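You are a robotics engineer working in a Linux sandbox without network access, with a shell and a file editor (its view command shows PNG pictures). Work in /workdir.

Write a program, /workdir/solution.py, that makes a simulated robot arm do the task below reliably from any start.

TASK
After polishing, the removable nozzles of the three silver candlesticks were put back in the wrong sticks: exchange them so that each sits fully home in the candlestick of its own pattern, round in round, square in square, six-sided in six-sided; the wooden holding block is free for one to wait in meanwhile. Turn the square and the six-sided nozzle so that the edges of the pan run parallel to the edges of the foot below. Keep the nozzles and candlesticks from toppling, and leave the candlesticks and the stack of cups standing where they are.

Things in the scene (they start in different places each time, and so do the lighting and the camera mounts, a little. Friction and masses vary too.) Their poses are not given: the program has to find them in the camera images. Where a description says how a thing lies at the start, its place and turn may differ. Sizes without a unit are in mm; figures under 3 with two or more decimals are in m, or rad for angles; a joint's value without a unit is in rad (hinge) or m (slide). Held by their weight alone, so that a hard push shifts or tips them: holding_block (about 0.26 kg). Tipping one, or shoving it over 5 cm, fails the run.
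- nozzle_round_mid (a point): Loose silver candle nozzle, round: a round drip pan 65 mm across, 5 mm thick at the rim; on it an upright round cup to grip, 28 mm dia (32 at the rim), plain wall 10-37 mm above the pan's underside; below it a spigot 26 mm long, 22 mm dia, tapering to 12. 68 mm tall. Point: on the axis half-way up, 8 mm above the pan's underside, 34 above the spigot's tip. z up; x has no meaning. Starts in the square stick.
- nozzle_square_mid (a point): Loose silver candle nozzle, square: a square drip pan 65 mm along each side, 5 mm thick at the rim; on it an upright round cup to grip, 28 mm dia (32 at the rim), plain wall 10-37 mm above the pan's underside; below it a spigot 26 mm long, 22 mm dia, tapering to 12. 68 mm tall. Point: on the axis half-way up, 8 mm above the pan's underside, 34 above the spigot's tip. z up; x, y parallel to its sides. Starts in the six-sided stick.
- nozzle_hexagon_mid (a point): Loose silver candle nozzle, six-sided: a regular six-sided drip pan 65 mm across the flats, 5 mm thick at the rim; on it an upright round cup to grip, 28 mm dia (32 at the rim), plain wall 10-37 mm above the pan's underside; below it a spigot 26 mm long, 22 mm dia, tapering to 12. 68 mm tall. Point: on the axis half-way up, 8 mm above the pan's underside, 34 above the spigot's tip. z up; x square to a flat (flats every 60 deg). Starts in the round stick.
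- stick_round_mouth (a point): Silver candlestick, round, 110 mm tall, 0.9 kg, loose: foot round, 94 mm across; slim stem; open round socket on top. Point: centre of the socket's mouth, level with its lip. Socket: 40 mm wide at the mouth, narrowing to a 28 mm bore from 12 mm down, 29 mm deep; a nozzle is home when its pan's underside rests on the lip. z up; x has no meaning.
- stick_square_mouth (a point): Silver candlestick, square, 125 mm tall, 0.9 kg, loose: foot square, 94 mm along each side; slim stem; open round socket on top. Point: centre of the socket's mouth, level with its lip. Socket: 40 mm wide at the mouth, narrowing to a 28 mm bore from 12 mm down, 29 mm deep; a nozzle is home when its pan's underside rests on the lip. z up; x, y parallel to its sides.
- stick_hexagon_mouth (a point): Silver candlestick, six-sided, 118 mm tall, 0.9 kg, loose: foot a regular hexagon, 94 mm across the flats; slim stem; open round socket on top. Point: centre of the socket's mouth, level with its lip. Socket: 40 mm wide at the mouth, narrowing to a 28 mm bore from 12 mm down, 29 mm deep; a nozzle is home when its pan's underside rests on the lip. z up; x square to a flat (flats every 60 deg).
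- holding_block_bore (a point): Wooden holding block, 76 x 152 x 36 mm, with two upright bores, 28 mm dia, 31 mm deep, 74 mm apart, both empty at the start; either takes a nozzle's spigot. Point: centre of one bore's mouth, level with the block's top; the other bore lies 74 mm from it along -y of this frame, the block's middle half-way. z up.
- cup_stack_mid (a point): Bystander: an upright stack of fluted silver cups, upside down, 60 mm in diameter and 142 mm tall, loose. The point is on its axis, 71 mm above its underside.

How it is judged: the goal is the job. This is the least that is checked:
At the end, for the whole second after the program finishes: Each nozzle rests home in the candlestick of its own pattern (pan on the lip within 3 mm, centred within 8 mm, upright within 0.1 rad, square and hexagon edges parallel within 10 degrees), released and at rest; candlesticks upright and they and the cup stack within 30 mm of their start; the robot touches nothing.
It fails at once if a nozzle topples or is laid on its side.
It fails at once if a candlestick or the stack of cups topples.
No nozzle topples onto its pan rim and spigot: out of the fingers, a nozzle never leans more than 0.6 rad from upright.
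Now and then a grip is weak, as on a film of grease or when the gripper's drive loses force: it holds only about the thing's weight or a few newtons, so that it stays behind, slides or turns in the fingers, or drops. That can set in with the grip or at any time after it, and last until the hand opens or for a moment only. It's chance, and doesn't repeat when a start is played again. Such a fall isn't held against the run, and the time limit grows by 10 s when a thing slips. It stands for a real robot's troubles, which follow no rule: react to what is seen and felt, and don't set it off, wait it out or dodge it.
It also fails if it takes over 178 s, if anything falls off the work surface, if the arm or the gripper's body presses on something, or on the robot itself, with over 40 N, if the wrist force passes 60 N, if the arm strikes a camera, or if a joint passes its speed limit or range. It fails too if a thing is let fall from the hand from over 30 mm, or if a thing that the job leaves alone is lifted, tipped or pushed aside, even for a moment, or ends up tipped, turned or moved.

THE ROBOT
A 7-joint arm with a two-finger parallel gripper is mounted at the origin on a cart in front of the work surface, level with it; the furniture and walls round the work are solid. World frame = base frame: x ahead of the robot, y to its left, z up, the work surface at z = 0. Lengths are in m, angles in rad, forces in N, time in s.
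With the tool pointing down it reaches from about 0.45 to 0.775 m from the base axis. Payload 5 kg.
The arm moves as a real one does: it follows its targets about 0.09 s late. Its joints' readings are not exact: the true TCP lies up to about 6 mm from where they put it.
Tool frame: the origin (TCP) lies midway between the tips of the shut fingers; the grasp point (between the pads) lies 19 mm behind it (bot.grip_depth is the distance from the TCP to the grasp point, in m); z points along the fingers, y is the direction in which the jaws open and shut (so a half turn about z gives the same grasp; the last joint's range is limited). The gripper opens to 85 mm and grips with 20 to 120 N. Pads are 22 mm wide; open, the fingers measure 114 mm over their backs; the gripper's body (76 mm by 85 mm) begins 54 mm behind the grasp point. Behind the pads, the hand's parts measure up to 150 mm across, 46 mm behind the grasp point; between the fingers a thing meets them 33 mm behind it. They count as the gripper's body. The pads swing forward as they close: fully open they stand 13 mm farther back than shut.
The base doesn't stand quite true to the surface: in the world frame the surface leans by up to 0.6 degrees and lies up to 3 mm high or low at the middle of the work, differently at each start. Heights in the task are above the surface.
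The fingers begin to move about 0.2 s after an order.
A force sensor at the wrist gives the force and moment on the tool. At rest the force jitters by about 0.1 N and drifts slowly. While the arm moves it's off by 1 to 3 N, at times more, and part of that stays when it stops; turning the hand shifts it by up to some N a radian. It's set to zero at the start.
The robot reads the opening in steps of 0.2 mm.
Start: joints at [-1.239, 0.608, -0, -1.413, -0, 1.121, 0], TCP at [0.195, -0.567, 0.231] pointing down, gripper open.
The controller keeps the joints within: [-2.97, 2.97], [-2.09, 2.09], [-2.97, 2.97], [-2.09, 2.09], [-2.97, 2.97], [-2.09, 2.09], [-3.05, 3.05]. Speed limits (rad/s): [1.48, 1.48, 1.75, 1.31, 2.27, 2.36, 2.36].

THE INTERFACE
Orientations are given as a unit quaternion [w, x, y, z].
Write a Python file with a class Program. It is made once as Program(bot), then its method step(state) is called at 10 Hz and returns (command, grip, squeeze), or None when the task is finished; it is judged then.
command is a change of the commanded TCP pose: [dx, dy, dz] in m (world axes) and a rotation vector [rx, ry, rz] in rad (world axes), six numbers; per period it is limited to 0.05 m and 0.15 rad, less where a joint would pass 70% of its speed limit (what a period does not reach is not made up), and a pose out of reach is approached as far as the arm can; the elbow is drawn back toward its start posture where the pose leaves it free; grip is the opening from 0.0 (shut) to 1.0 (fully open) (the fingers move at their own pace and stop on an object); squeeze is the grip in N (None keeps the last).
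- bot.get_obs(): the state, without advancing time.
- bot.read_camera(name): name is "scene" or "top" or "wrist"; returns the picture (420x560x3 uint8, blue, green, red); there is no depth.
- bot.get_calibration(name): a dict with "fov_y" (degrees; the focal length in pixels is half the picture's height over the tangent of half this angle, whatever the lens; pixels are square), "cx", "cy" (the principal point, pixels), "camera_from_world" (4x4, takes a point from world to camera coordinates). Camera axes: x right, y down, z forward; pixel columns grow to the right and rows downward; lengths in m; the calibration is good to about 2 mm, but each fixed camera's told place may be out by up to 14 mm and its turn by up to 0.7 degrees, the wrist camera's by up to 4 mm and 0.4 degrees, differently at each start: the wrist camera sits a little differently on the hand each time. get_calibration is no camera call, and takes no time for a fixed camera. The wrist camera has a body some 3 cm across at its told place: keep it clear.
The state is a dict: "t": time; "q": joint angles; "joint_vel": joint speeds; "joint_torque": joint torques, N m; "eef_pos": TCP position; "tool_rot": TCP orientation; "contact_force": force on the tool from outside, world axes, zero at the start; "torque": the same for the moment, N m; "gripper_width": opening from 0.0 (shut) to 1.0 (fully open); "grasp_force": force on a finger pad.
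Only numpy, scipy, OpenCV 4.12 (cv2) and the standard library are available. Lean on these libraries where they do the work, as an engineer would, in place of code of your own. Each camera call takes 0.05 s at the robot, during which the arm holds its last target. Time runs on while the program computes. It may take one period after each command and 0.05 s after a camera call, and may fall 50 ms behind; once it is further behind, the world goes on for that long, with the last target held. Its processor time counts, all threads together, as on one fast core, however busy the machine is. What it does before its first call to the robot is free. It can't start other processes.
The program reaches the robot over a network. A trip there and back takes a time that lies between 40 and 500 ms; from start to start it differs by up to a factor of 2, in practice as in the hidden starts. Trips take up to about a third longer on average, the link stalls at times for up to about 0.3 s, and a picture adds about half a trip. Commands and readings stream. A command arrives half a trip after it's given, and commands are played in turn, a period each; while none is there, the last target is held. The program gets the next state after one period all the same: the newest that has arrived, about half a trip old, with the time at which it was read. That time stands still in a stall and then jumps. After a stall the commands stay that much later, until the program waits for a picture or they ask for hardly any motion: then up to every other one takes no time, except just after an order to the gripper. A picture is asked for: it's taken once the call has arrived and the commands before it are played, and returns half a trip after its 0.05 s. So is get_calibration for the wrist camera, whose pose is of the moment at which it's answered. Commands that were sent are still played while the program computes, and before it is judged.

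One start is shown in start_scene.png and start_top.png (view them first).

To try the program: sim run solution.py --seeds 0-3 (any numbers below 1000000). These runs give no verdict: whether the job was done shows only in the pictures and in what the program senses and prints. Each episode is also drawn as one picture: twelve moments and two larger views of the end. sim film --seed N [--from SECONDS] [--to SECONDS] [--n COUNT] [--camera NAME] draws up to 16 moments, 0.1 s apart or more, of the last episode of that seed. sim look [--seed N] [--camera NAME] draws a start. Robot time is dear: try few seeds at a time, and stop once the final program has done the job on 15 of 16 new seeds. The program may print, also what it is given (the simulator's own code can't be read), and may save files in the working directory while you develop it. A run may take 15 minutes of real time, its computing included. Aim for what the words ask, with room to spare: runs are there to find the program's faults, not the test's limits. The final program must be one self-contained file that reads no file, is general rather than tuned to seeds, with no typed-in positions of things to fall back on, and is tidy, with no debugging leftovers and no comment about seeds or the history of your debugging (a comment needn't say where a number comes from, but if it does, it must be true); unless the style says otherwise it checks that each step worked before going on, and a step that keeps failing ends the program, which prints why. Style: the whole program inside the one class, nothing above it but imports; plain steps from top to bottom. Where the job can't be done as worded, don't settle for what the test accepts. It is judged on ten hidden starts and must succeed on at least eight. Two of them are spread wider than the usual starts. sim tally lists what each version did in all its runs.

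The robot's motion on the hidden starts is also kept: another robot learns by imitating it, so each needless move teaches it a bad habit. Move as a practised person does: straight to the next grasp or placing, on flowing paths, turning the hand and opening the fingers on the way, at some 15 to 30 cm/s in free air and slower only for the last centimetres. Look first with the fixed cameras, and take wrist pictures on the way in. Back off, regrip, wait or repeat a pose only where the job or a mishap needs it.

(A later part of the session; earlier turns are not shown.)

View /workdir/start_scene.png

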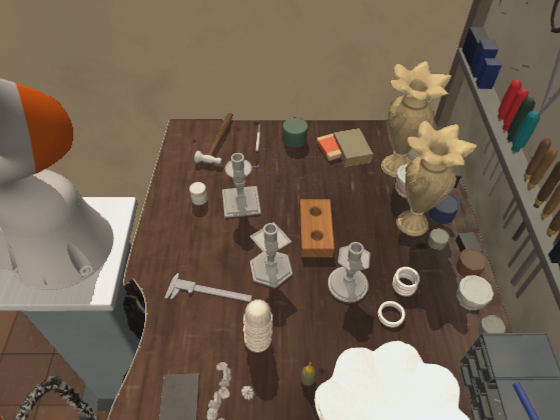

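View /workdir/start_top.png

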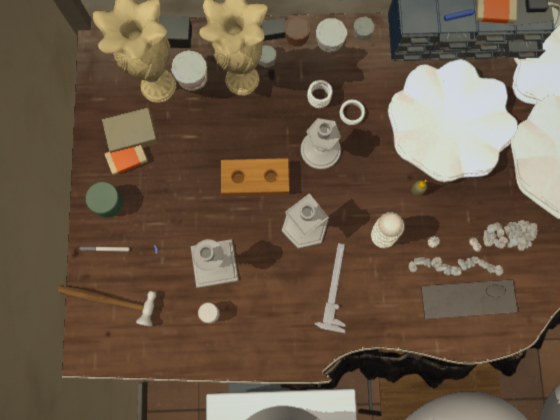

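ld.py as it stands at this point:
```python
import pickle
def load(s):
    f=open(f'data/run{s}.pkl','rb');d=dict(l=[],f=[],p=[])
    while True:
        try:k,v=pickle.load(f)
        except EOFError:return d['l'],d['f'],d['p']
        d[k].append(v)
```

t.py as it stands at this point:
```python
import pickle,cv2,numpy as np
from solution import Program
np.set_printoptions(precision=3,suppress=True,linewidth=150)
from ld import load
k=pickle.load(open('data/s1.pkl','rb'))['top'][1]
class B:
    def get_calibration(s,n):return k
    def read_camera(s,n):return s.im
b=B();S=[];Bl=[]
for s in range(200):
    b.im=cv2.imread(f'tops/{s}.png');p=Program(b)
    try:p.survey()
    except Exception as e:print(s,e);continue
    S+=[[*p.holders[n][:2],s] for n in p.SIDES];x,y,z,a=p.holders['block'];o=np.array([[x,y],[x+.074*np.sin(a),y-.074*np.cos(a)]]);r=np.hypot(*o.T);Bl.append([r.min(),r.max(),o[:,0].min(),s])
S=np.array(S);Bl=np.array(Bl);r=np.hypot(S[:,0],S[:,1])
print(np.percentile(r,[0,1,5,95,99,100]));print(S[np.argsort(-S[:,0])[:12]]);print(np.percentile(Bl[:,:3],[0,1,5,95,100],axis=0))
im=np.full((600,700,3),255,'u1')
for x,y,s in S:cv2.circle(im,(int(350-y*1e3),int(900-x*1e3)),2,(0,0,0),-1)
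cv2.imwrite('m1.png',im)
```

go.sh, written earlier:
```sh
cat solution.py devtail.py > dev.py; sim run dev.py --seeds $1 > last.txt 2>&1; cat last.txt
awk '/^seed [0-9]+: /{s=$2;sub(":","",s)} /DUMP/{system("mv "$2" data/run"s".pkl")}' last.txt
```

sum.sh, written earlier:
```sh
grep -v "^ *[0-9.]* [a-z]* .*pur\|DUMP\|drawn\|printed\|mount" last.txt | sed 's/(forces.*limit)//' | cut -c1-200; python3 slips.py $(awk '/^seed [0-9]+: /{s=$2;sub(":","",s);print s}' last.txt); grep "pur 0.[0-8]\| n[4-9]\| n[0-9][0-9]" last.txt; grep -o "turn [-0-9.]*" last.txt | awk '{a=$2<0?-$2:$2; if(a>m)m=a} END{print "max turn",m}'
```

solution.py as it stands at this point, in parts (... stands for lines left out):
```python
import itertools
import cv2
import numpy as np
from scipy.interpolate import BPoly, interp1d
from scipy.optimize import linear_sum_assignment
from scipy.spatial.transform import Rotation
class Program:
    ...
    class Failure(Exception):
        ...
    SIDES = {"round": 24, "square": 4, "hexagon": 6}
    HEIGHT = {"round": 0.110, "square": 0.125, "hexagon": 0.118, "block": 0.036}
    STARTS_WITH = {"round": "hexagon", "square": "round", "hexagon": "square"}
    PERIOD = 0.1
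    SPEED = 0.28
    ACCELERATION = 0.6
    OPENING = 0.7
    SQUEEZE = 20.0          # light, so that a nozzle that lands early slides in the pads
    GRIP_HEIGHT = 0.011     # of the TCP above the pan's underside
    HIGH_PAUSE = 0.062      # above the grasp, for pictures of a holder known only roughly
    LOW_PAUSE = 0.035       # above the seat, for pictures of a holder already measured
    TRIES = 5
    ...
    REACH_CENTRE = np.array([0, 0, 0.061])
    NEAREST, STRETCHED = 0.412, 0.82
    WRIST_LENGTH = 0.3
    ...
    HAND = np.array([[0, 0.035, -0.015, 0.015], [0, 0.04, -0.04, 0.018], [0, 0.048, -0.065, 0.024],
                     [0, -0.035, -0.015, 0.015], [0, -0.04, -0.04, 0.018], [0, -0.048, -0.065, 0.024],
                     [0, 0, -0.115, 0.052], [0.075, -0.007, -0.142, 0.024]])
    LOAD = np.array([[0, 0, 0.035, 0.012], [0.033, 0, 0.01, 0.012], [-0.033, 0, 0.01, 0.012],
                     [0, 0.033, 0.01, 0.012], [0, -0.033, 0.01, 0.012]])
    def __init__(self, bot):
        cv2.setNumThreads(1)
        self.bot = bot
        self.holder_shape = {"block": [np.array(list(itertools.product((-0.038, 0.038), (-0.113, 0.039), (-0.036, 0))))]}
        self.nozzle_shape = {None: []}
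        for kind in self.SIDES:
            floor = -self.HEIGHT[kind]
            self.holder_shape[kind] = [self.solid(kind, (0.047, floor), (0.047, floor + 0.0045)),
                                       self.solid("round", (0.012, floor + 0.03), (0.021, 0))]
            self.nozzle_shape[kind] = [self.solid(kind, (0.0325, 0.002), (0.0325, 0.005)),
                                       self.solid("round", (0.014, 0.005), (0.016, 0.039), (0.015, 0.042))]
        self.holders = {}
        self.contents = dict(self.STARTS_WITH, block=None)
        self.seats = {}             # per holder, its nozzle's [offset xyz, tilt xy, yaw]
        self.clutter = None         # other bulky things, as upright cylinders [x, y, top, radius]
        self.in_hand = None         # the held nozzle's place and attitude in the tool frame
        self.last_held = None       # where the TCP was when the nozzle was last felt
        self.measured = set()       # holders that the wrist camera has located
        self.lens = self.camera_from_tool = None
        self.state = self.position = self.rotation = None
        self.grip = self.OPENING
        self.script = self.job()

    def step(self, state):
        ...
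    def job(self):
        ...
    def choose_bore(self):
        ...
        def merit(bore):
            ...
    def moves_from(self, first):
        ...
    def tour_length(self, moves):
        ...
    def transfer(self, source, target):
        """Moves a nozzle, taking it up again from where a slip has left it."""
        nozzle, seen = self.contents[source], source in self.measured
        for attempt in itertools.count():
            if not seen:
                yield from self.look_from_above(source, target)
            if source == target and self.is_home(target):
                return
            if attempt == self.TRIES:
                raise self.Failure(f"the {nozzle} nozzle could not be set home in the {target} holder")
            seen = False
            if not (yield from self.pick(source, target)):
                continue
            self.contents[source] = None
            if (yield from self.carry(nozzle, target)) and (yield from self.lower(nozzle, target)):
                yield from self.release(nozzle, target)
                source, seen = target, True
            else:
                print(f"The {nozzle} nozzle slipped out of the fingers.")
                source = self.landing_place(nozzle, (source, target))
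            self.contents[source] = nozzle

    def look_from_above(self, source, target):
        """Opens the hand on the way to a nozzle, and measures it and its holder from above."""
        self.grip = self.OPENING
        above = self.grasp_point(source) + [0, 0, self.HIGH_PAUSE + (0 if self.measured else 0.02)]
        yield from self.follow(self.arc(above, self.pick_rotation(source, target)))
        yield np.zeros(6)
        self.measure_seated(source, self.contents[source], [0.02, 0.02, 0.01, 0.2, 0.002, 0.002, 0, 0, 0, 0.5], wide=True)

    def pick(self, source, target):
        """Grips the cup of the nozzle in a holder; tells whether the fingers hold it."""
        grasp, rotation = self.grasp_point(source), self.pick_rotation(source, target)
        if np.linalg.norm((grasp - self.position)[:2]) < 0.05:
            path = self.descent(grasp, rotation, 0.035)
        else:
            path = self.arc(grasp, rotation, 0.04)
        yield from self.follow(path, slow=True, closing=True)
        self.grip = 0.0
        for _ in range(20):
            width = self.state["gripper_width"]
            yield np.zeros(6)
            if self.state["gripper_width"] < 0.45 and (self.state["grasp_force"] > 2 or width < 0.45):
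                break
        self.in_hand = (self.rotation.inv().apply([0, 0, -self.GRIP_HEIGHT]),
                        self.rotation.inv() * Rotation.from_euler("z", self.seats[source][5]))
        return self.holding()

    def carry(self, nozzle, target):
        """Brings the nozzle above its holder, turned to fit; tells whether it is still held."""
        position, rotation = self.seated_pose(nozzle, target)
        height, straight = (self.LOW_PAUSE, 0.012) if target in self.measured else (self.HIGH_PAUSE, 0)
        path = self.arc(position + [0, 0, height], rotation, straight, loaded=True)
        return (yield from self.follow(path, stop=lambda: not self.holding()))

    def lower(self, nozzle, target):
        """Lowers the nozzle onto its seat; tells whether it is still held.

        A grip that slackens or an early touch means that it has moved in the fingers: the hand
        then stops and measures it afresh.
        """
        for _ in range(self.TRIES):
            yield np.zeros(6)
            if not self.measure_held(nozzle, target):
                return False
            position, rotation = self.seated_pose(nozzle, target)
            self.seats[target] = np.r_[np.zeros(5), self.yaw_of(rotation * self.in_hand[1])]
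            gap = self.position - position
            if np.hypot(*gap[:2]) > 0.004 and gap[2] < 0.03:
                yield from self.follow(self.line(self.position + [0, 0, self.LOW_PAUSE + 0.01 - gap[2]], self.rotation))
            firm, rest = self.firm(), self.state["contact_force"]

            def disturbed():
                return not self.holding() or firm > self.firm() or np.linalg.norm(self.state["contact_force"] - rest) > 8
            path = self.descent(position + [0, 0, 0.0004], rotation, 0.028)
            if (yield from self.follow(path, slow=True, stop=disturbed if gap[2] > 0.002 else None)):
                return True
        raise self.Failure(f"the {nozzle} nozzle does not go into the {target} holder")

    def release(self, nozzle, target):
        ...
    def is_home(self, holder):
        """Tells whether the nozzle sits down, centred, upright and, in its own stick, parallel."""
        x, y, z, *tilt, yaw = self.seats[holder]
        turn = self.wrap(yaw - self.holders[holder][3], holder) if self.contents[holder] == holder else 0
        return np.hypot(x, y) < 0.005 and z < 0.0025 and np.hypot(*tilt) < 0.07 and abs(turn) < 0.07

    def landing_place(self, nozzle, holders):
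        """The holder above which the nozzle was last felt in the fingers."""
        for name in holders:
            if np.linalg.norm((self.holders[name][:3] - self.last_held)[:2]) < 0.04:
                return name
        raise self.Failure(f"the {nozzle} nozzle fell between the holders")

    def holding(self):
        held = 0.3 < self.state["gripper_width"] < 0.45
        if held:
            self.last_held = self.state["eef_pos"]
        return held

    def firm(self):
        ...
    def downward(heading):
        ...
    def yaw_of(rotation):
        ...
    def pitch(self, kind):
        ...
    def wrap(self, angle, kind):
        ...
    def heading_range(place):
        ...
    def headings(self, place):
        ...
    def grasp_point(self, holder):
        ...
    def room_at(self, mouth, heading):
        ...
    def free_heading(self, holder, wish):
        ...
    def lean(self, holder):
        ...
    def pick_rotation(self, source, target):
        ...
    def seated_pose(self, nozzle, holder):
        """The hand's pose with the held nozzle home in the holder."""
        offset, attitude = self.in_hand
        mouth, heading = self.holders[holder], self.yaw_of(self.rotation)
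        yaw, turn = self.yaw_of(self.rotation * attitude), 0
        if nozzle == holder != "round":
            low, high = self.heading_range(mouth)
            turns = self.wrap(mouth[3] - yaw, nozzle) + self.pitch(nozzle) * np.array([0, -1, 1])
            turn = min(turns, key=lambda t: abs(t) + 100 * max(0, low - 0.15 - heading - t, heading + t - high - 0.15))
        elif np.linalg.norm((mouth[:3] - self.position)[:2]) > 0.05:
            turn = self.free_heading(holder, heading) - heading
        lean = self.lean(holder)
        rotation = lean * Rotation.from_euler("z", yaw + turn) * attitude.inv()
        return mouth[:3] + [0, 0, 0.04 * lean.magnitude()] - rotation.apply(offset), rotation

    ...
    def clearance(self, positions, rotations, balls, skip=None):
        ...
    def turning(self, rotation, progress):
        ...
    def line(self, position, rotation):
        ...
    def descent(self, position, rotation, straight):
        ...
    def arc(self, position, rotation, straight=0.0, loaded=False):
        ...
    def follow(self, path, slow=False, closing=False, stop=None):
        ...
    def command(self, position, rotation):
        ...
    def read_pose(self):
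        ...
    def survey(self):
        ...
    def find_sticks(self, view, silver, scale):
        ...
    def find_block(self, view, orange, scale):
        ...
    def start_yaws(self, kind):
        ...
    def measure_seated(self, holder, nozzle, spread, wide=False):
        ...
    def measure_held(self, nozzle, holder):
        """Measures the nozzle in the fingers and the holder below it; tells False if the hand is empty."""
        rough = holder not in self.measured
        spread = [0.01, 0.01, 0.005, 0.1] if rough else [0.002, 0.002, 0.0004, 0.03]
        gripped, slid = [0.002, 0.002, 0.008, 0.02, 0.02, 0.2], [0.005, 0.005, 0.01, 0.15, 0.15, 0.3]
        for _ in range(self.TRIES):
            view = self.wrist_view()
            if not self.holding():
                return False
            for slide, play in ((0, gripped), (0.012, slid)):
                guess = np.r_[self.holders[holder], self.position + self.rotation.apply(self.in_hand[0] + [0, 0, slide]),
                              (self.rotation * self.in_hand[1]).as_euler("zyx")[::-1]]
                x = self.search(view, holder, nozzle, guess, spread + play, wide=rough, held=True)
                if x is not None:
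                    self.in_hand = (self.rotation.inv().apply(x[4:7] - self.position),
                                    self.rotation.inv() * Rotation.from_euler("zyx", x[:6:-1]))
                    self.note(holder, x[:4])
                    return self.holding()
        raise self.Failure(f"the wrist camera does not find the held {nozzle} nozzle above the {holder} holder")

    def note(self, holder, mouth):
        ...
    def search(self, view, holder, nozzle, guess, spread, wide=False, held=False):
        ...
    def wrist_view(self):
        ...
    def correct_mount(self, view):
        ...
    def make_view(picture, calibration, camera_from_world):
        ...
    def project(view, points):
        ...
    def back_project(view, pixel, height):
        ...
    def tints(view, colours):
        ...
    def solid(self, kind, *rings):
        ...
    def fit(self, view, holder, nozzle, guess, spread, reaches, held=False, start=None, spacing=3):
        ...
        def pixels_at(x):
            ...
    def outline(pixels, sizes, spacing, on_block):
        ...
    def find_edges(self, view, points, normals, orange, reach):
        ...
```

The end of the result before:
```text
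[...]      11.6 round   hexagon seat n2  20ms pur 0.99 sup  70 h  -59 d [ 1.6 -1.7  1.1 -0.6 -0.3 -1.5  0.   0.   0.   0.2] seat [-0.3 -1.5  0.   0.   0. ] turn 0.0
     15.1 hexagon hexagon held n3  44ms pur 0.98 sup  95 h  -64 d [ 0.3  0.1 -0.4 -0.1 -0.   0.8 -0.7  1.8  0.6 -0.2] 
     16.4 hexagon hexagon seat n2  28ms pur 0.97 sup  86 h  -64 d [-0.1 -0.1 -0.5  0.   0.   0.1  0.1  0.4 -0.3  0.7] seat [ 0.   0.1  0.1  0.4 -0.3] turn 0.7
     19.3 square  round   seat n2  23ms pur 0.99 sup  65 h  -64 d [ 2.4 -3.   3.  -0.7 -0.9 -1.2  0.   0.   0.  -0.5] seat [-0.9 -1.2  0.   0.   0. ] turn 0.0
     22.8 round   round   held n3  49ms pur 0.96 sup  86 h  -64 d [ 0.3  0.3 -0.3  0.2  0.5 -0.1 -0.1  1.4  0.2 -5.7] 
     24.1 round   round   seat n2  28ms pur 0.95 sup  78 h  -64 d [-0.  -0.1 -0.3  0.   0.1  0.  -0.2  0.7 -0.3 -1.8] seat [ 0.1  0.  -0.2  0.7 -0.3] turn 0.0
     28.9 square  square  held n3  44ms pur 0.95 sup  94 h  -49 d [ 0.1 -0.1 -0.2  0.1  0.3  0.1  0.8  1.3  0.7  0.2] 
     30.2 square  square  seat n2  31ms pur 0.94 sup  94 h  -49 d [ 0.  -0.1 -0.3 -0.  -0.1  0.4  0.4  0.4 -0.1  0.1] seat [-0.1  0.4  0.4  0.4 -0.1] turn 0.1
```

```bash
cd /workdir; cat > t.py <<'E'
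from ld import load
import numpy as np
from solution import Program
np.set_printoptions(precision=2,suppress=True,linewidth=200)
P=Program(None);D=[]
for s in (7,36,37,38,40,41,43,44,45,2,77,92,100):
    l,fits,pics=load(s)
    for i,h,n,g,sp,held,f,ok in fits:
        if held and h!='block':D.append((P.make_view(*pics[i][:3]),h,n,g,sp,f['x']))
def ev(pl,r1,z1,r2,z2,pt=5):
    for k in P.SIDES:P.nozzle_shape[k]=[P.solid(k,(.0325,pl/1e3),(.0325,pt/1e3)),P.solid('round',(.014,.005),(r1/1e3,z1/1e3),(r2/1e3,z2/1e3))]
    o=[]
    for v,h,n,g,sp,x in D:
        g=g.copy();g[7:9]=0
        f=P.fit(v,h,n,g,sp[:7]+[.02,.02,.2],(4,3,2,2),True,x);hd=np.linalg.inv(v['pose'])[:2,0];t=f['x'][7:9]*57.3
        o.append([f['score'],f['purity']*100,t@hd,(f['x'][6]-g[6])*1e3])
    o=np.array(o);print(pl,r1,z1,r2,z2,o[:,:3].mean(0),'sd',o[:,2].std().round(2),'z',np.median(o[:,3]).round(2))
for a in [(2,16,39,15,42),(2,16,39,16,42),(2,16,39,15.5,42),(2,16,40,15,42),(2,16,41,15,42),(2,16,39,14.5,42),(0,16,39,15,42),(0,16,39,15.5,42),(1,16,39,15.5,42),(3.5,16,39,15.5,42),(2,15.7,39,15.7,42)]:ev(*a)
E
OMP_NUM_THREADS=1 python3 t.py
```

```text
2 16 39 15 42 [182.09  96.81  -0.76] sd 0.68 z -0.17
2 16 39 16 42 [172.01  94.2   -2.2 ] sd 1.08 z -0.61
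2 16 39 15.5 42 [179.14  96.04  -1.55] sd 0.82 z -0.4
2 16 40 15 42 [181.89  96.79  -0.78] sd 0.69 z -0.15
2 16 41 15 42 [179.27  96.06  -1.26] sd 0.75 z -0.34
2 16 39 14.5 42 [182.51  96.79   0.01] sd 0.6 z 0.03
0 16 39 15 42 [175.85  95.29  -1.12] sd 0.93 z -0.32
0 16 39 15.5 42 [172.4   94.4   -1.83] sd 1.04 z -0.46
1 16 39 15.5 42 [175.8   95.24  -1.7 ] sd 0.93 z -0.39
3.5 16 39 15.5 42 [182.39  96.83  -1.27] sd 0.64 z -0.5
2 15.7 39 15.7 42 [176.6   95.44  -1.84] sd 0.87 z -0.54
```

```bash
cd /workdir; python3 - <<'E'
s=open('solution.py').read()
def rep(a,b):
    global s
    assert s.count(a)==1,a
    s=s.replace(a,b)
rep("(0.0325, 0.002)","(0.0325, 0.0025)");rep("(0.015, 0.042)","(0.0145, 0.042)")
rep("0.008, 0.02, 0.02, 0.2]","0.008, 0.015, 0.015, 0.2]")
rep('''        self.clutter = None ''','''        self.socket_offset = {"block": np.zeros(3)}     # from the fitted mouth to where a seated nozzle was seen
        self.clutter = None ''')
rep('''0, 0, 0, 0.5], wide=True)
''','''0, 0, 0, 0.5], wide=True)
        self.socket_offset.setdefault(source, self.seats[source][:3])
''')
rep("self.seats[target] = np.r_[np.zeros(5), self.yaw_of","self.seats[target] = np.r_[self.socket_offset[target], 0, 0, self.yaw_of")
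rep("return mouth[:3] + [0, 0, 0.04 * lean.magnitude()] - rotation.apply(offset), rotation","seat = mouth[:3] + self.socket_offset[holder] + [0, 0, 0.04 * lean.magnitude()]\n        return seat - rotation.apply(offset), rotation")
rep("x, y, z, *tilt, yaw = self.seats[holder]","x, y, z, *tilt, yaw = self.seats[holder] - np.r_[self.socket_offset[holder], 0, 0, 0]")
open('solution.py','w').write(s)
E
cat > plot.py <<'E'
from ld import load
import sys,cv2,numpy as np
l,_,_=load(sys.argv[1]);t=np.array([a[0]['t'] for a in l]);p=np.array([a[0]['eef_pos'] for a in l]);w=np.array([a[0]['gripper_width'] for a in l]);q=np.array([a[0]['q'] for a in l])
im=np.full((1000,1600,3),255,'u1')
def pl(x,y,c):cv2.polylines(im,[np.c_[x,y].astype('i4')],False,c,1,cv2.LINE_AA)
v=np.linalg.norm(np.diff(p,axis=0),axis=1)/np.maximum(np.diff(t),1e-3)
pl(t[1:]*42,400-v*1000,(0,0,255));pl(t*42,400-p[:,2]*1500,(255,0,0));pl(t*42,500-w*100,(0,150,0));pl(t*42,560-q[:,6]*40,(0,0,0))
pl(500-p[:,1]*900,1350-p[:,0]*1100,(0,0,0));pl(1250+p[:,1]*1200,990-p[:,2]*1200,(0,0,0))
cv2.imwrite('m2.png',im)
E
bash go.sh 200-207 >/dev/null; bash sum.sh; python3 plot.py 200
```

View /workdir/m2.png

```text
seed 200: ran (31.86 s, 0.2 s of it while the program computed)
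  peaks : {'wrist_N': 6.2, 'joint_speed': 0.59}
    {'hexagon': [658.0, -162.0, 118.0, 25.0], 'square': [540.0, 200.0, 125.0, 20.0], 'round': [534.0, -93.0, 110.0, -1.0], 'block': [644.0, -24.0, 36.0, 154.0]} 95
    Done: each nozzle is home in its own candlestick.
seed 201: ran (31.39 s, 0.2 s of it while the program computed)
  peaks : {'wrist_N': 5.05, 'joint_speed': 0.61}
    {'hexagon': [628.0, -97.0, 118.0, 10.0], 'square': [618.0, 193.0, 125.0, -24.0], 'round': [483.0, 188.0, 110.0, -0.0], 'block': [454.0, -40.0, 36.0, 168.0]} 87
    Done: each nozzle is home in its own candlestick.
seed 202: ran (32.53 s, 0.29 s of it while the program computed)
  peaks : {'wrist_N': 5.66, 'joint_speed': 0.61}
    {'hexagon': [691.0, -140.0, 118.0, 33.0], 'round': [505.0, 224.0, 110.0, -1.0], 'square': [470.0, 4.0, 125.0, 11.0], 'block': [651.0, 55.0, 36.0, 172.0]} 115
    Done: each nozzle is home in its own candlestick.
seed 203: ran (32.97 s, 0.16 s of it while the program computed)
  peaks : {'wrist_N': 23.63, 'joint_speed': 0.61}
    {'round': [679.0, 208.0, 110.0, -1.0], 'square': [626.0, 16.0, 125.0, 26.0], 'hexagon': [531.0, 261.0, 118.0, 7.0], 'block': [468.0, 11.0, 36.0, -165.0]} 49
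    Done: each nozzle is home in its own candlestick.
seed 204: ran (34.3 s, 0.23 s of it while the program computed)
  peaks : {'wrist_N': 4.66, 'joint_speed': 0.61}
    {'hexagon': [616.0, 80.0, 118.0, 1.0], 'square': [590.0, -84.0, 125.0, -20.0], 'round': [534.0, 200.0, 110.0, 1.0], 'block': [400.0, 2.0, 36.0, 152.0]} 68
    The round nozzle slipped out of the fingers.
    Done: each nozzle is home in its own candlestick.
seed 205: ran (34.4 s, 0.23 s of it while the program computed)
  peaks : {'wrist_N': 3.73, 'joint_speed': 0.6}
    {'square': [718.0, 2.0, 125.0, -34.0], 'round': [626.0, 235.0, 110.0, -4.0], 'hexagon': [528.0, 138.0, 118.0, 7.0], 'block': [563.0, -153.0, 36.0, -161.0]} 82
    Done: each nozzle is home in its own candlestick.
seed 206: ran (34.39 s, 0.13 s of it while the program computed)
  peaks : {'wrist_N': 11.59, 'joint_speed': 0.59}
    {'square': [576.0, -41.0, 125.0, 25.0], 'hexagon': [562.0, 176.0, 118.0, 42.0], 'round': [429.0, 123.0, 110.0, -3.0], 'block': [557.0, -307.0, 36.0, 172.0]} 75
    Done: each nozzle is home in its own candlestick.
seed 207: ran (34.99 s, 0.21 s of it while the program computed)
  peaks : {'wrist_N': 5.06, 'joint_speed': 0.59}
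    {'square': [657.0, 34.0, 125.0, 19.0], 'round': [463.0, 236.0, 110.0, -1.0], 'hexagon': [447.0, 75.0, 118.0, 16.0], 'block': [623.0, -258.0, 36.0, 155.0]} 71
    Done: each nozzle is home in its own candlestick.
8 run

seed 204 t 5.5, 0.2 after grip, moved [-0. -0. -0.] 9/29 8/30 7/30 7/30 4/30 
max turn 0.2
```

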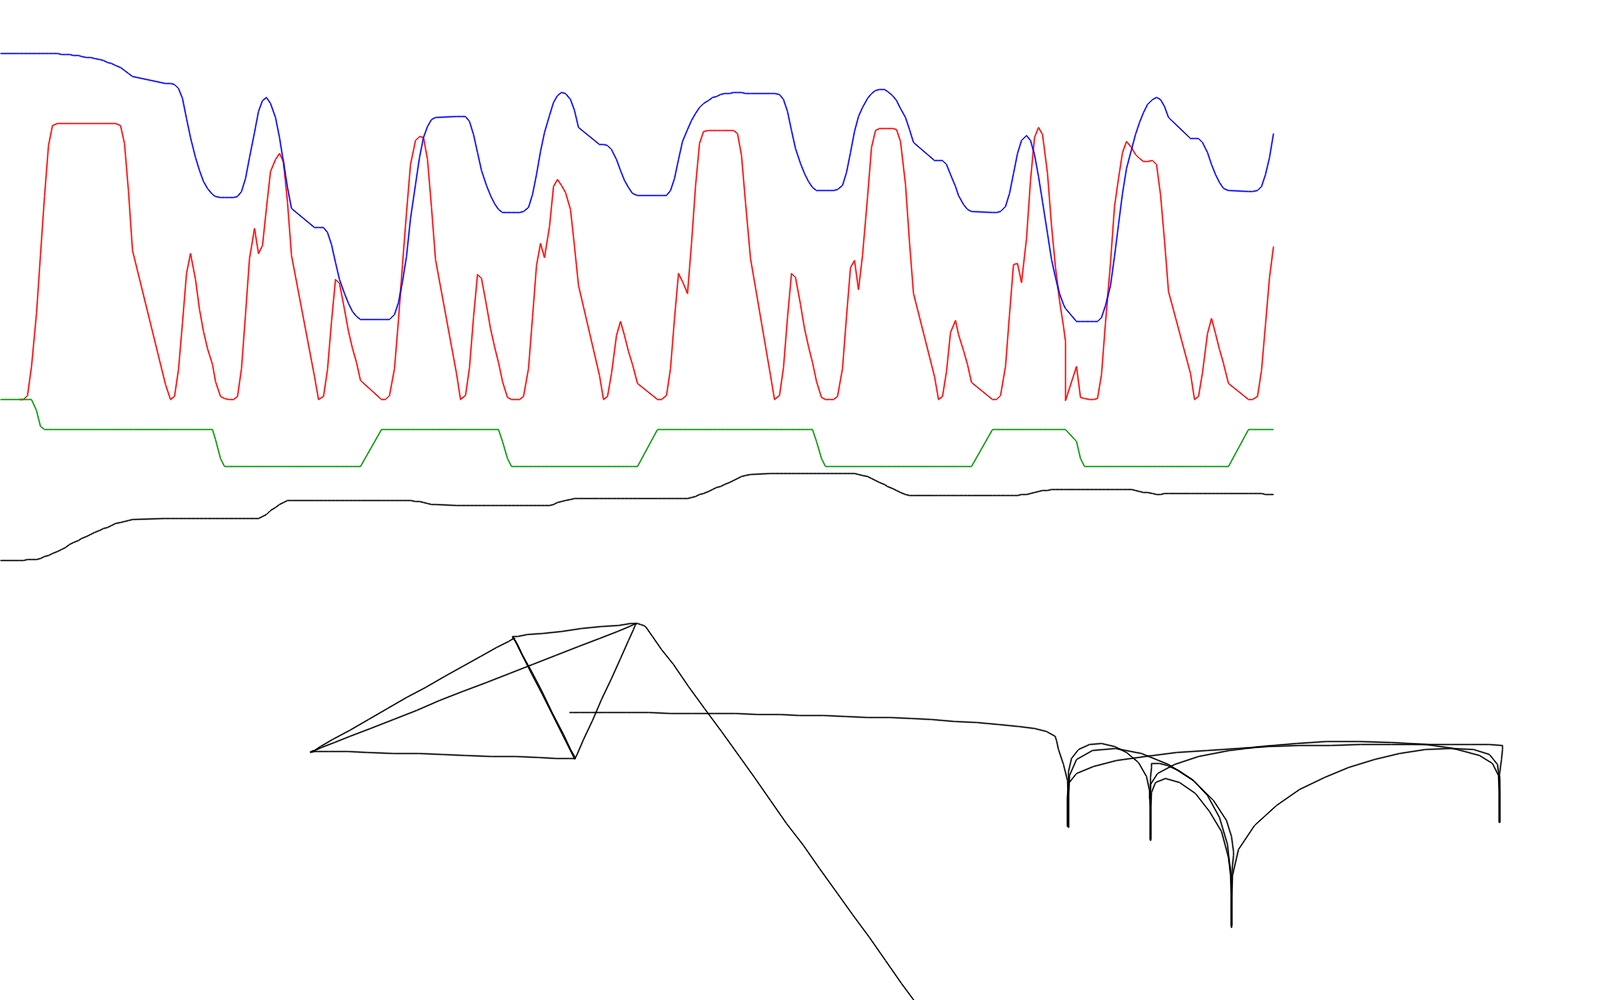

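```bash
cd /workdir; for s in 203 204 206; do grep -A19 "^seed $s:" last.txt | grep "pur\|seed $s\|slipp" | cut -c1-190; done; python3 - <<'E'
from ld import load
import numpy as np
for s in (203,206,39):
  l,_,_=load(s)
  print([ (round(st['t'],1),st['contact_force'].round()) for st,p,g in l if np.linalg.norm(st['contact_force'])>6])
E
grep "204 drawn" last.txt; cp $(grep "204 drawn" last.txt | awk '{print $NF}') m1.png
```

View /workdir/m1.png

```text
seed 203: ran (32.97 s, 0.16 s of it while the program computed)
      4.0 square  round   seat n2  20ms pur 0.99 sup  63 h  -71 d [  1.7 -25.    5.1  -0.7  -0.8   1.2   0.    0.    0.  -23.7] seat [-0.8  1.2  0.   0.   0. ] turn 0.0
      7.9 block   round   held n3  48ms pur 0.94 sup 121 h  -71 d [-0.3  1.6 -2.  -0.7 -0.2  0.4  0.5  0.4  0.2 -0.2] 
      9.5 block   round   seat n2  39ms pur 0.94 sup 131 h  -71 d [ 0.1  0.3  0.7 -0.1 -0.2 -0.2 -0.2 -1.  -0.4 -1. ] seat [-0.2 -0.2 -0.2 -1.  -0.4] turn 0.0
     11.7 hexagon square  seat n2  20ms pur 0.99 sup  81 h  -71 d [ 2.   0.1 -1.3 -1.6 -0.5  0.5  0.   0.   0.  -1.1] seat [-0.5  0.5  0.   0.   0. ] turn 0.0
     15.7 square  square  held n3  42ms pur 0.99 sup 111 h  -43 d [ 0.5  0.4 -0.1  0.  -0.2  0.3 -0.4 -0.6 -0.4  0.2] 
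     17.1 square  square  seat n2  28ms pur 0.96 sup  98 h  -43 d [-0.2  0.2 -0.  -0.   0.5 -0.6  0.5 -0.6 -0.4 -0.1] seat [-0.3  0.6  0.5 -0.6 -0.4] turn -0.0
     19.2 round   hexagon seat n2  20ms pur 0.99 sup  74 h  -67 d [ 1.3 -0.8  0.6  1.7 -0.4  0.3  0.   0.   0.  -1.3] seat [-0.4  0.3  0.   0.   0. ] turn 0.0
     22.6 hexagon hexagon held n3  44ms pur 0.97 sup  84 h  -66 d [ 0.1  0.1 -0.2  0.1  0.1 -0.  -4.9 -0.7 -0.5 -0. ] 
     24.0 hexagon hexagon seat n2  24ms pur 0.96 sup  81 h  -66 d [-0.1  0.1 -0.3 -0.1  0.3 -0.4  0.5 -0.8 -0.6  0.2] seat [-0.2  0.1  0.5 -0.8 -0.6] turn 0.2
     29.3 round   round   held n3  40ms pur 0.96 sup  82 h  -68 d [ 0.1  0.1 -0.2 -0.2 -0.  -0.1  0.9  0.2  0.3 -1.3] 
     30.7 round   round   seat n2  24ms pur 0.95 sup  79 h  -68 d [-0.  -0.  -0.3  0.  -0.1  0.   0.3 -0.7 -0.3 -0.6] seat [-0.5  0.3  0.3 -0.7 -0.3] turn 0.0
seed 204: ran (34.3 s, 0.23 s of it while the program computed)
      3.5 square  round   seat n2  20ms pur 0.99 sup  69 h  -71 d [-12.7   9.    5.   -0.1  -0.2  -0.7   0.    0.    0.   -4.6] seat [-0.2 -0.7  0.   0.   0. ] turn 0.0
    The round nozzle slipped out of the fingers.
      7.0 square  round   seat n2  20ms pur 1.00 sup  68 h  -71 d [ 0.1 -0.2 -0.1  0.   0.1 -0.   0.   0.   0.  -0.5] seat [-0.1 -0.7  0.   0.   0. ] turn 0.0
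     10.6 block   round   held n3  59ms pur 0.97 sup 122 h  -71 d [-0.6 -0.8 -1.7  0.  -0.1  0.5 -0.7  0.4 -0.   0.5] 
     12.2 block   round   seat n2  40ms pur 0.95 sup 126 h  -71 d [ 0.2  0.1  0.3 -0.  -0.2  0.1  0.2  0.1 -0.3  1. ] seat [-0.2  0.1  0.2  0.1 -0.3] turn 0.0
     14.1 hexagon square  seat n2  20ms pur 1.00 sup  68 h  -71 d [-0.4 -0.3  1.3 -0.1 -0.  -1.1  0.   0.   0.  -0.6] seat [-0.  -1.1  0.   0.   0. ] turn 0.0
     17.8 square  square  held n3  39ms pur 0.97 sup  95 h  -29 d [-0.4 -0.1 -0.3 -0.  -0.2  0.2 -1.   0.2  0.1 -0. ] 
     19.1 square  square  seat n2  27ms pur 0.98 sup  96 h  -29 d [-0.   0.1 -0.4 -0.   0.1 -0.   0.4  0.2 -0.4  0. ] seat [-0.1 -0.7  0.4  0.2 -0.4] turn 0.0
     21.5 round   hexagon seat n2  20ms pur 0.99 sup  75 h  -45 d [-0.8 -0.5  1.3  1.2  0.2 -1.   0.   0.   0.  -0.1] seat [ 0.2 -1.   0.   0.   0. ] turn 0.0
     24.9 hexagon hexagon held n3  40ms pur 0.97 sup  85 h  -17 d [-0.4 -0.5 -0.3  0.1  0.2  0.2 -0.8  0.4  0.1 -0.1] 
     26.3 hexagon hexagon seat n2  24ms pur 0.97 sup  85 h  -17 d [-0.1 -0.  -0.5 -0.   0.1  0.1  0.1  0.5 -0.4  0. ] seat [ 0.  -1.   0.1  0.5 -0.4] turn 0.0
     30.8 round   round   held n3  36ms pur 0.96 sup  85 h  -17 d [ 0.1 -0.4 -0.3 -0.4  0.1  0.1  0.7  0.4  0.4 -5.4] 
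     32.1 round   round   seat n2  23ms pur 0.96 sup  81 h  -17 d [ 0.  -0.1 -0.4 -0.1 -0.1  0.1  0.1  0.3 -0.3 -0. ] seat [ 0.2 -0.9  0.1  0.3 -0.3] turn 0.0
seed 206: ran (34.39 s, 0.13 s of it while the program computed)
      4.2 round   hexagon seat n2  20ms pur 1.00 sup  66 h  -71 d [ 5.7  1.7 -1.1 -2.6 -0.5 -0.2  0.   0.   0.  -2.1] seat [-0.5 -0.2  0.   0.   0. ] turn 0.0
      8.9 block   hexagon held n3  54ms pur 0.95 sup 134 h  -71 d [-3.1 -2.1  1.6 -1.9 -0.1  0.8 -0.1  0.3 -0.1 -0.1] 
     10.5 block   hexagon seat n2  39ms pur 0.96 sup 141 h  -71 d [ 0.3  0.1  0.4 -0.  -0.2  0.   0.1 -0.5 -0.4  0. ] seat [-0.2  0.   0.1 -0.5 -0.4] turn 0.0
     12.6 square  round   seat n2  20ms pur 0.99 sup  62 h  -71 d [-0.1 -1.5  1.6 -0.4 -0.7  0.   0.   0.   0.  -2.2] seat [-0.7  0.   0.   0.   0. ] turn 0.0
     16.2 round   round   held n3  40ms pur 0.96 sup  85 h  -71 d [ 0.   0.6 -0.2 -0.   0.3 -0.1  0.5  0.2 -0.1 -7.1] 
     17.6 round   round   seat n2  27ms pur 0.96 sup  79 h  -71 d [-0.   0.2 -0.3  0.   0.1 -0.2  0.7 -0.2 -0.3  0.5] seat [-0.5 -0.4  0.7 -0.2 -0.3] turn 0.0
     19.5 hexagon square  seat n2  23ms pur 1.00 sup  84 h  -71 d [ 1.8  0.3  1.7 -0.4 -0.6 -0.2  0.   0.   0.  -0.4] seat [-0.6 -0.2  0.   0.   0. ] turn 0.0
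     23.3 square  square  held n3  48ms pur 0.98 sup 113 h -108 d [ 0.6  0.1 -0.2  0.   0.2  0.  -0.3 -0.6 -0.  -0. ] 
     24.8 square  square  seat n2  31ms pur 0.98 sup 101 h -108 d [ 0.1  0.   0.   0.  -0.  -0.2  0.4 -0.4 -0.2 -0. ] seat [-0.7 -0.2  0.4 -0.4 -0.2] turn -0.0
     30.7 hexagon hexagon held n3  42ms pur 0.97 sup  91 h  -51 d [-0.1 -0.2 -0.3  0.1  0.3  0.   0.5  0.3 -0.1  0. ] 
     32.1 hexagon hexagon seat n2  24ms pur 0.97 sup  82 h  -51 d [-0.1  0.1 -0.4 -0.   0.2 -0.1  0.6 -0.4 -0.6 -0. ] seat [-0.4 -0.3  0.6 -0.4 -0.6] turn 0.0
[(9.1, array([-4., -0., 20.]))]
[]
[(9.0, array([-4., -2., 24.])), (26.8, array([-1., -0.,  6.]))]
seed 204 drawn, picture: /workdir/pics/film_36_204.png
```

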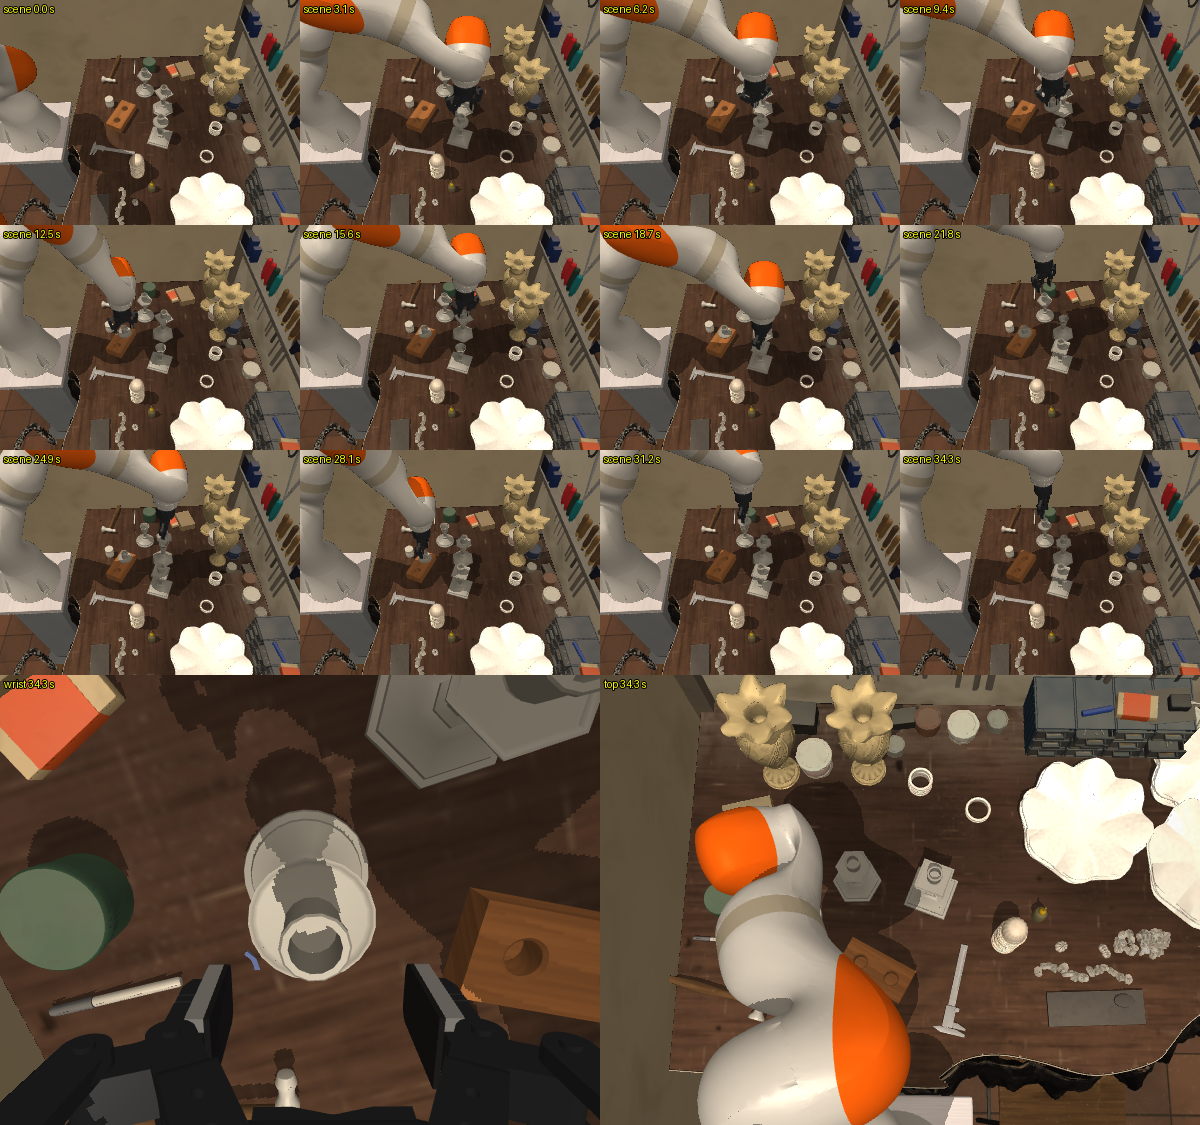

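```bash
cd /workdir; python3 - <<'E'
s=open('solution.py').read()
def rep(a,b):
    global s
    assert s.count(a)==1,a
    s=s.replace(a,b)
a=s.index("            seen = False\n            if not (yield from self.pick");b=s.index("    def look_from_above")
s=s[:a]+'''            seen = True
            if not (yield from self.pick(source, target)):
                print(f"No firm grip on the {nozzle} nozzle.")
                yield from self.release(nozzle, source)
                continue
            self.contents[source] = None
            reached = yield from self.carry(nozzle, source, target)
            if reached and (yield from self.lower(nozzle, reached)):
                yield from self.release(nozzle, reached)
                source = reached
            else:
                print(f"The {nozzle} nozzle slipped out of the fingers.")
                source, seen = self.landing_place(nozzle, (source, target)), False
            self.contents[source] = nozzle

'''+s[b:]
a=s.index("    def pick(");b=s.index("    def lower(")
s=s[:a]+'''    def pick(self, source, target):
        """Grips the cup of the nozzle in a holder; tells whether the fingers hold it firmly."""
        grasp, rotation = self.grasp_point(source), self.pick_rotation(source, target)
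        path = self.descent(grasp, rotation, 0.035) if self.over(source, self.position, 0.06) else self.arc(grasp, rotation, 0.04)
        yield from self.follow(path, slow=True, closing=True)
        self.grip = 0.0
        self.in_hand = (self.rotation.inv().apply([0, 0, -self.GRIP_HEIGHT]),
                        self.rotation.inv() * Rotation.from_euler("z", self.seats[source][5]))
        for _ in range(15):
            yield np.zeros(6)
            if self.holding() and self.firm():
                return True
        return False

    def carry(self, nozzle, source, target):
        """Brings the nozzle above the target, or back above the source if the grip is weak at lift-off.

        Gives the holder reached, or None if the nozzle has left the fingers.
        """
        def slipping():
            return not self.holding() or not self.firm() and self.over(source, self.state["eef_pos"], 0.02)
        if (yield from self.follow(self.carrying_path(nozzle, target), stop=slipping)):
            return target
        if self.holding():
            print(f"The grip on the {nozzle} nozzle is weak: setting it back.")
            if (yield from self.follow(self.carrying_path(nozzle, source), stop=lambda: not self.holding())):
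                return source
        return None

    def carrying_path(self, nozzle, holder):
        position, rotation = self.seated_pose(nozzle, holder)
        if holder not in self.measured:
            return self.arc(position + [0, 0, self.HIGH_PAUSE], rotation, loaded=True)
        if self.over(holder, self.position, 0.012):
            return self.line(position + [0, 0, self.LOW_PAUSE], rotation)
        return self.arc(position + [0, 0, self.LOW_PAUSE], rotation, 0.012, loaded=True)

'''+s[b:]
rep("position + [0, 0, 0.0004], rotation","position + [0, 0, 0.0012 if target == \"block\" else 0.0004], rotation")
rep("gap[2] > 0.002 else","gap[2] > 0.003 else")
rep("if np.linalg.norm((self.holders[name][:3] - self.last_held)[:2]) < 0.04:","if self.over(name, self.last_held, 0.04):")
rep("elif np.linalg.norm((mouth[:3] - self.position)[:2]) > 0.05:","elif not self.over(holder, self.position, 0.05):")
rep('''    def holding(self):
''','''    def over(self, holder, position, radius):
        return np.linalg.norm(self.holders[holder][:2] - position[:2]) < radius

    def holding(self):
        """Tells whether the cup is between the fingers, and if so notes where the hand is."""
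''')
open('solution.py','w').write(s)
E
cat > inj.py <<'E'

_B2=Program
class Program(_B2):
    n=0;nh=0;fake=False
    def choose_bore(s): pass
    def pick(s,a,b):
        s.n+=1; s.fake=s.n==3
        r=yield from super().pick(a,b); s.fake=False; s.t0=s.state['t']; return r
    def firm(s):
        if s.fake: return False
        if s.n==1 and hasattr(s,'t0') and s.state['t']>s.t0+.25 or s.n==6 and 0.65<s.state['t']-s.t0<1.2 and s.grip==0: return False
        return super().firm()
    def is_home(s,h):
        s.nh+=1
        return super().is_home(h) and s.nh!=2
E
cat solution.py devtail.py inj.py > dev2.py; sim run dev2.py --seeds 39 > last.txt; awk '/^seed [0-9]+: /{s=$2;sub(":","",s)} /DUMP/{system("mv "$2" data/run"s".pkl")}' last.txt; cut -c1-190 last.txt; python3 plot.py 39;python3 - <<'E'
from ld import load
import numpy as np
l,_,_=load(39)
print([ (round(st['t'],1),st['contact_force'].round()) for st,p,g in l if np.linalg.norm(st['contact_force'])>5]); print(min(a[0]['q'][3] for a in l))
E
```

```text
seed 39: ran (43.87 s, 0.2 s of it while the program computed)
  peaks (forces smoothed over 0.04 s; joint_speed as a share of its limit): {'wrist_N': 12.93, 'joint_speed': 0.6}
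  printed:
    DUMP data/r1799226811342084.pkl
    {'square': [581.0, 170.0, 125.0, 54.0], 'hexagon': [566.0, -301.0, 118.0, 43.0], 'round': [528.0, -56.0, 110.0, -1.0], 'block': [378.0, 108.0, 36.0, 171.0]} 127
    mount [ 3.4  2.2 -1. ]
      2.9 hexagon square  seat n2  20ms pur 1.00 sup  64 h  -59 d [-7.4  5.7  2.8  0.1 -0.4 -1.5  0.   0.   0.   1.4] seat [-0.4 -1.5  0.   0.   0. ] turn 0.0
    The grip on the square nozzle is weak: setting it back.
      5.6 hexagon square  held n3  44ms pur 0.97 sup  81 h  -59 d [-0.1  0.1 -0.2 -0.1  0.3  0.4 -0.8  0.3 -0.4  0. ] 
      6.9 hexagon square  seat n2  28ms pur 0.97 sup  81 h  -59 d [ 0.3 -0.1 -0.4 -0.  -0.2  0.1 -0.   0.  -0.6 -0. ] seat [-0.6 -1.5 -0.   0.  -0.6] turn 0.0
     10.4 block   square  held n3  58ms pur 0.97 sup 141 h  -59 d [ 2.6 -3.1  0.6 -0.4  0.2  0.4 -0.4  0.3 -0.4 -0.1] 
     11.9 block   square  seat n2  36ms pur 0.96 sup 154 h  -59 d [ 0.3  0.4 -0.2  0.   1.   0.1 -0.6  0.1 -0.5  0.1] seat [ 1.   0.1 -0.6  0.1 -0.5] turn 0.0
     14.0 round   hexagon seat n2  20ms pur 0.99 sup  70 h  -59 d [ 1.5 -1.6  1.1 -0.5 -0.4 -1.5  0.   0.   0.   0.2] seat [-0.4 -1.5  0.   0.   0. ] turn 0.0
    No firm grip on the hexagon nozzle.
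     17.0 round   hexagon seat n2  24ms pur 0.95 sup  88 h  -59 d [ 0.1  0.2 -0.4  0.1  0.   0.2 -0.3  0.1 -0.6  0.1] seat [-0.3 -1.2 -0.3  0.1 -0.6] turn 0.0
     19.8 hexagon hexagon held n3  48ms pur 0.97 sup  94 h  -65 d [ 0.1  0.1 -0.3 -0.   0.3  0.3 -0.1  0.6 -0.2 -0.2] 
     21.1 hexagon hexagon seat n2  24ms pur 0.97 sup  87 h  -64 d [-0.1 -0.  -0.3 -0.   0.2  0.1  0.6 -0.  -0.6  0.3] seat [-0.2 -1.4  0.6 -0.  -0.6] turn 0.3
     22.9 hexagon hexagon held n3  46ms pur 0.98 sup  88 h  -59 d [-0.4  0.2 -0.1  0.1  0.2  0.5 -0.1  0.6 -0.2 -0.3] 
     24.2 hexagon hexagon seat n2  23ms pur 0.96 sup  86 h  -59 d [ 0.3 -0.2 -0.2 -0.1 -0.2  0.3  0.8  0.1 -0.7  0.2] seat [-0.6 -1.2  0.8  0.1 -0.7] turn 0.2
     27.1 square  round   seat n2  16ms pur 0.99 sup  65 h  -59 d [ 2.3 -3.   3.  -0.7 -0.8 -1.2  0.   0.   0.  -0.2] seat [-0.8 -1.2  0.   0.   0. ] turn 0.0
    The grip on the round nozzle is weak: setting it back.
     30.2 square  round   held n3  36ms pur 0.97 sup  79 h  -59 d [ 0.2 -0.  -0.3  0.   0.5  0.  -0.1  0.7 -0.4 -5.5] 
     31.6 square  round   seat n2  24ms pur 0.97 sup  73 h  -59 d [ 0.  -0.  -0.2 -0.   0.3  0.2  0.5  0.2 -0.7 -1. ] seat [-0.5 -1.1  0.5  0.2 -0.7] turn 0.0
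     34.4 round   round   held n3  40ms pur 0.95 sup  84 h  -59 d [ 0.   0.1 -0.2  0.6  0.4  0.4 -0.   0.7 -0.3  0.2] 
     35.7 round   round   seat n2  23ms pur 0.94 sup  77 h  -59 d [-0.  -0.  -0.2 -0.1  0.2  0.1  0.3  0.2 -0.7 -0.7] seat [-0.1 -1.3  0.3  0.2 -0.7] turn 0.0
     40.4 square  square  held n3  43ms pur 0.98 sup 100 h  -43 d [-0.2 -0.2 -0.3  0.1  0.8  0.8  0.2 -0.6  0.8 -0.1] 
     41.7 square  square  seat n2  24ms pur 0.96 sup 101 h  -43 d [-0.   0.  -0.2 -0.   0.3  0.1  0.9  0.3 -0.6 -0. ] seat [-0.5 -1.2  0.9  0.3 -0.6] turn -0.0
    Done: each nozzle is home in its own candlestick.
seed 39 drawn, picture: /workdir/pics/film_37_39.png
1 run
[(15.3, array([-0.,  1.,  5.])), (17.6, array([-1.,  1.,  5.])), (23.9, array([-2.,  0.,  7.])), (28.4, array([-1.,  0.,  5.])), (38.2, array([-0.,  1., 14.])), (38.3, array([-1.,  0., 13.])), (38.4, array([-1.,  0., 12.])), (41.4, array([-2., -1., 10.]))]
-2.0875529936677615
```

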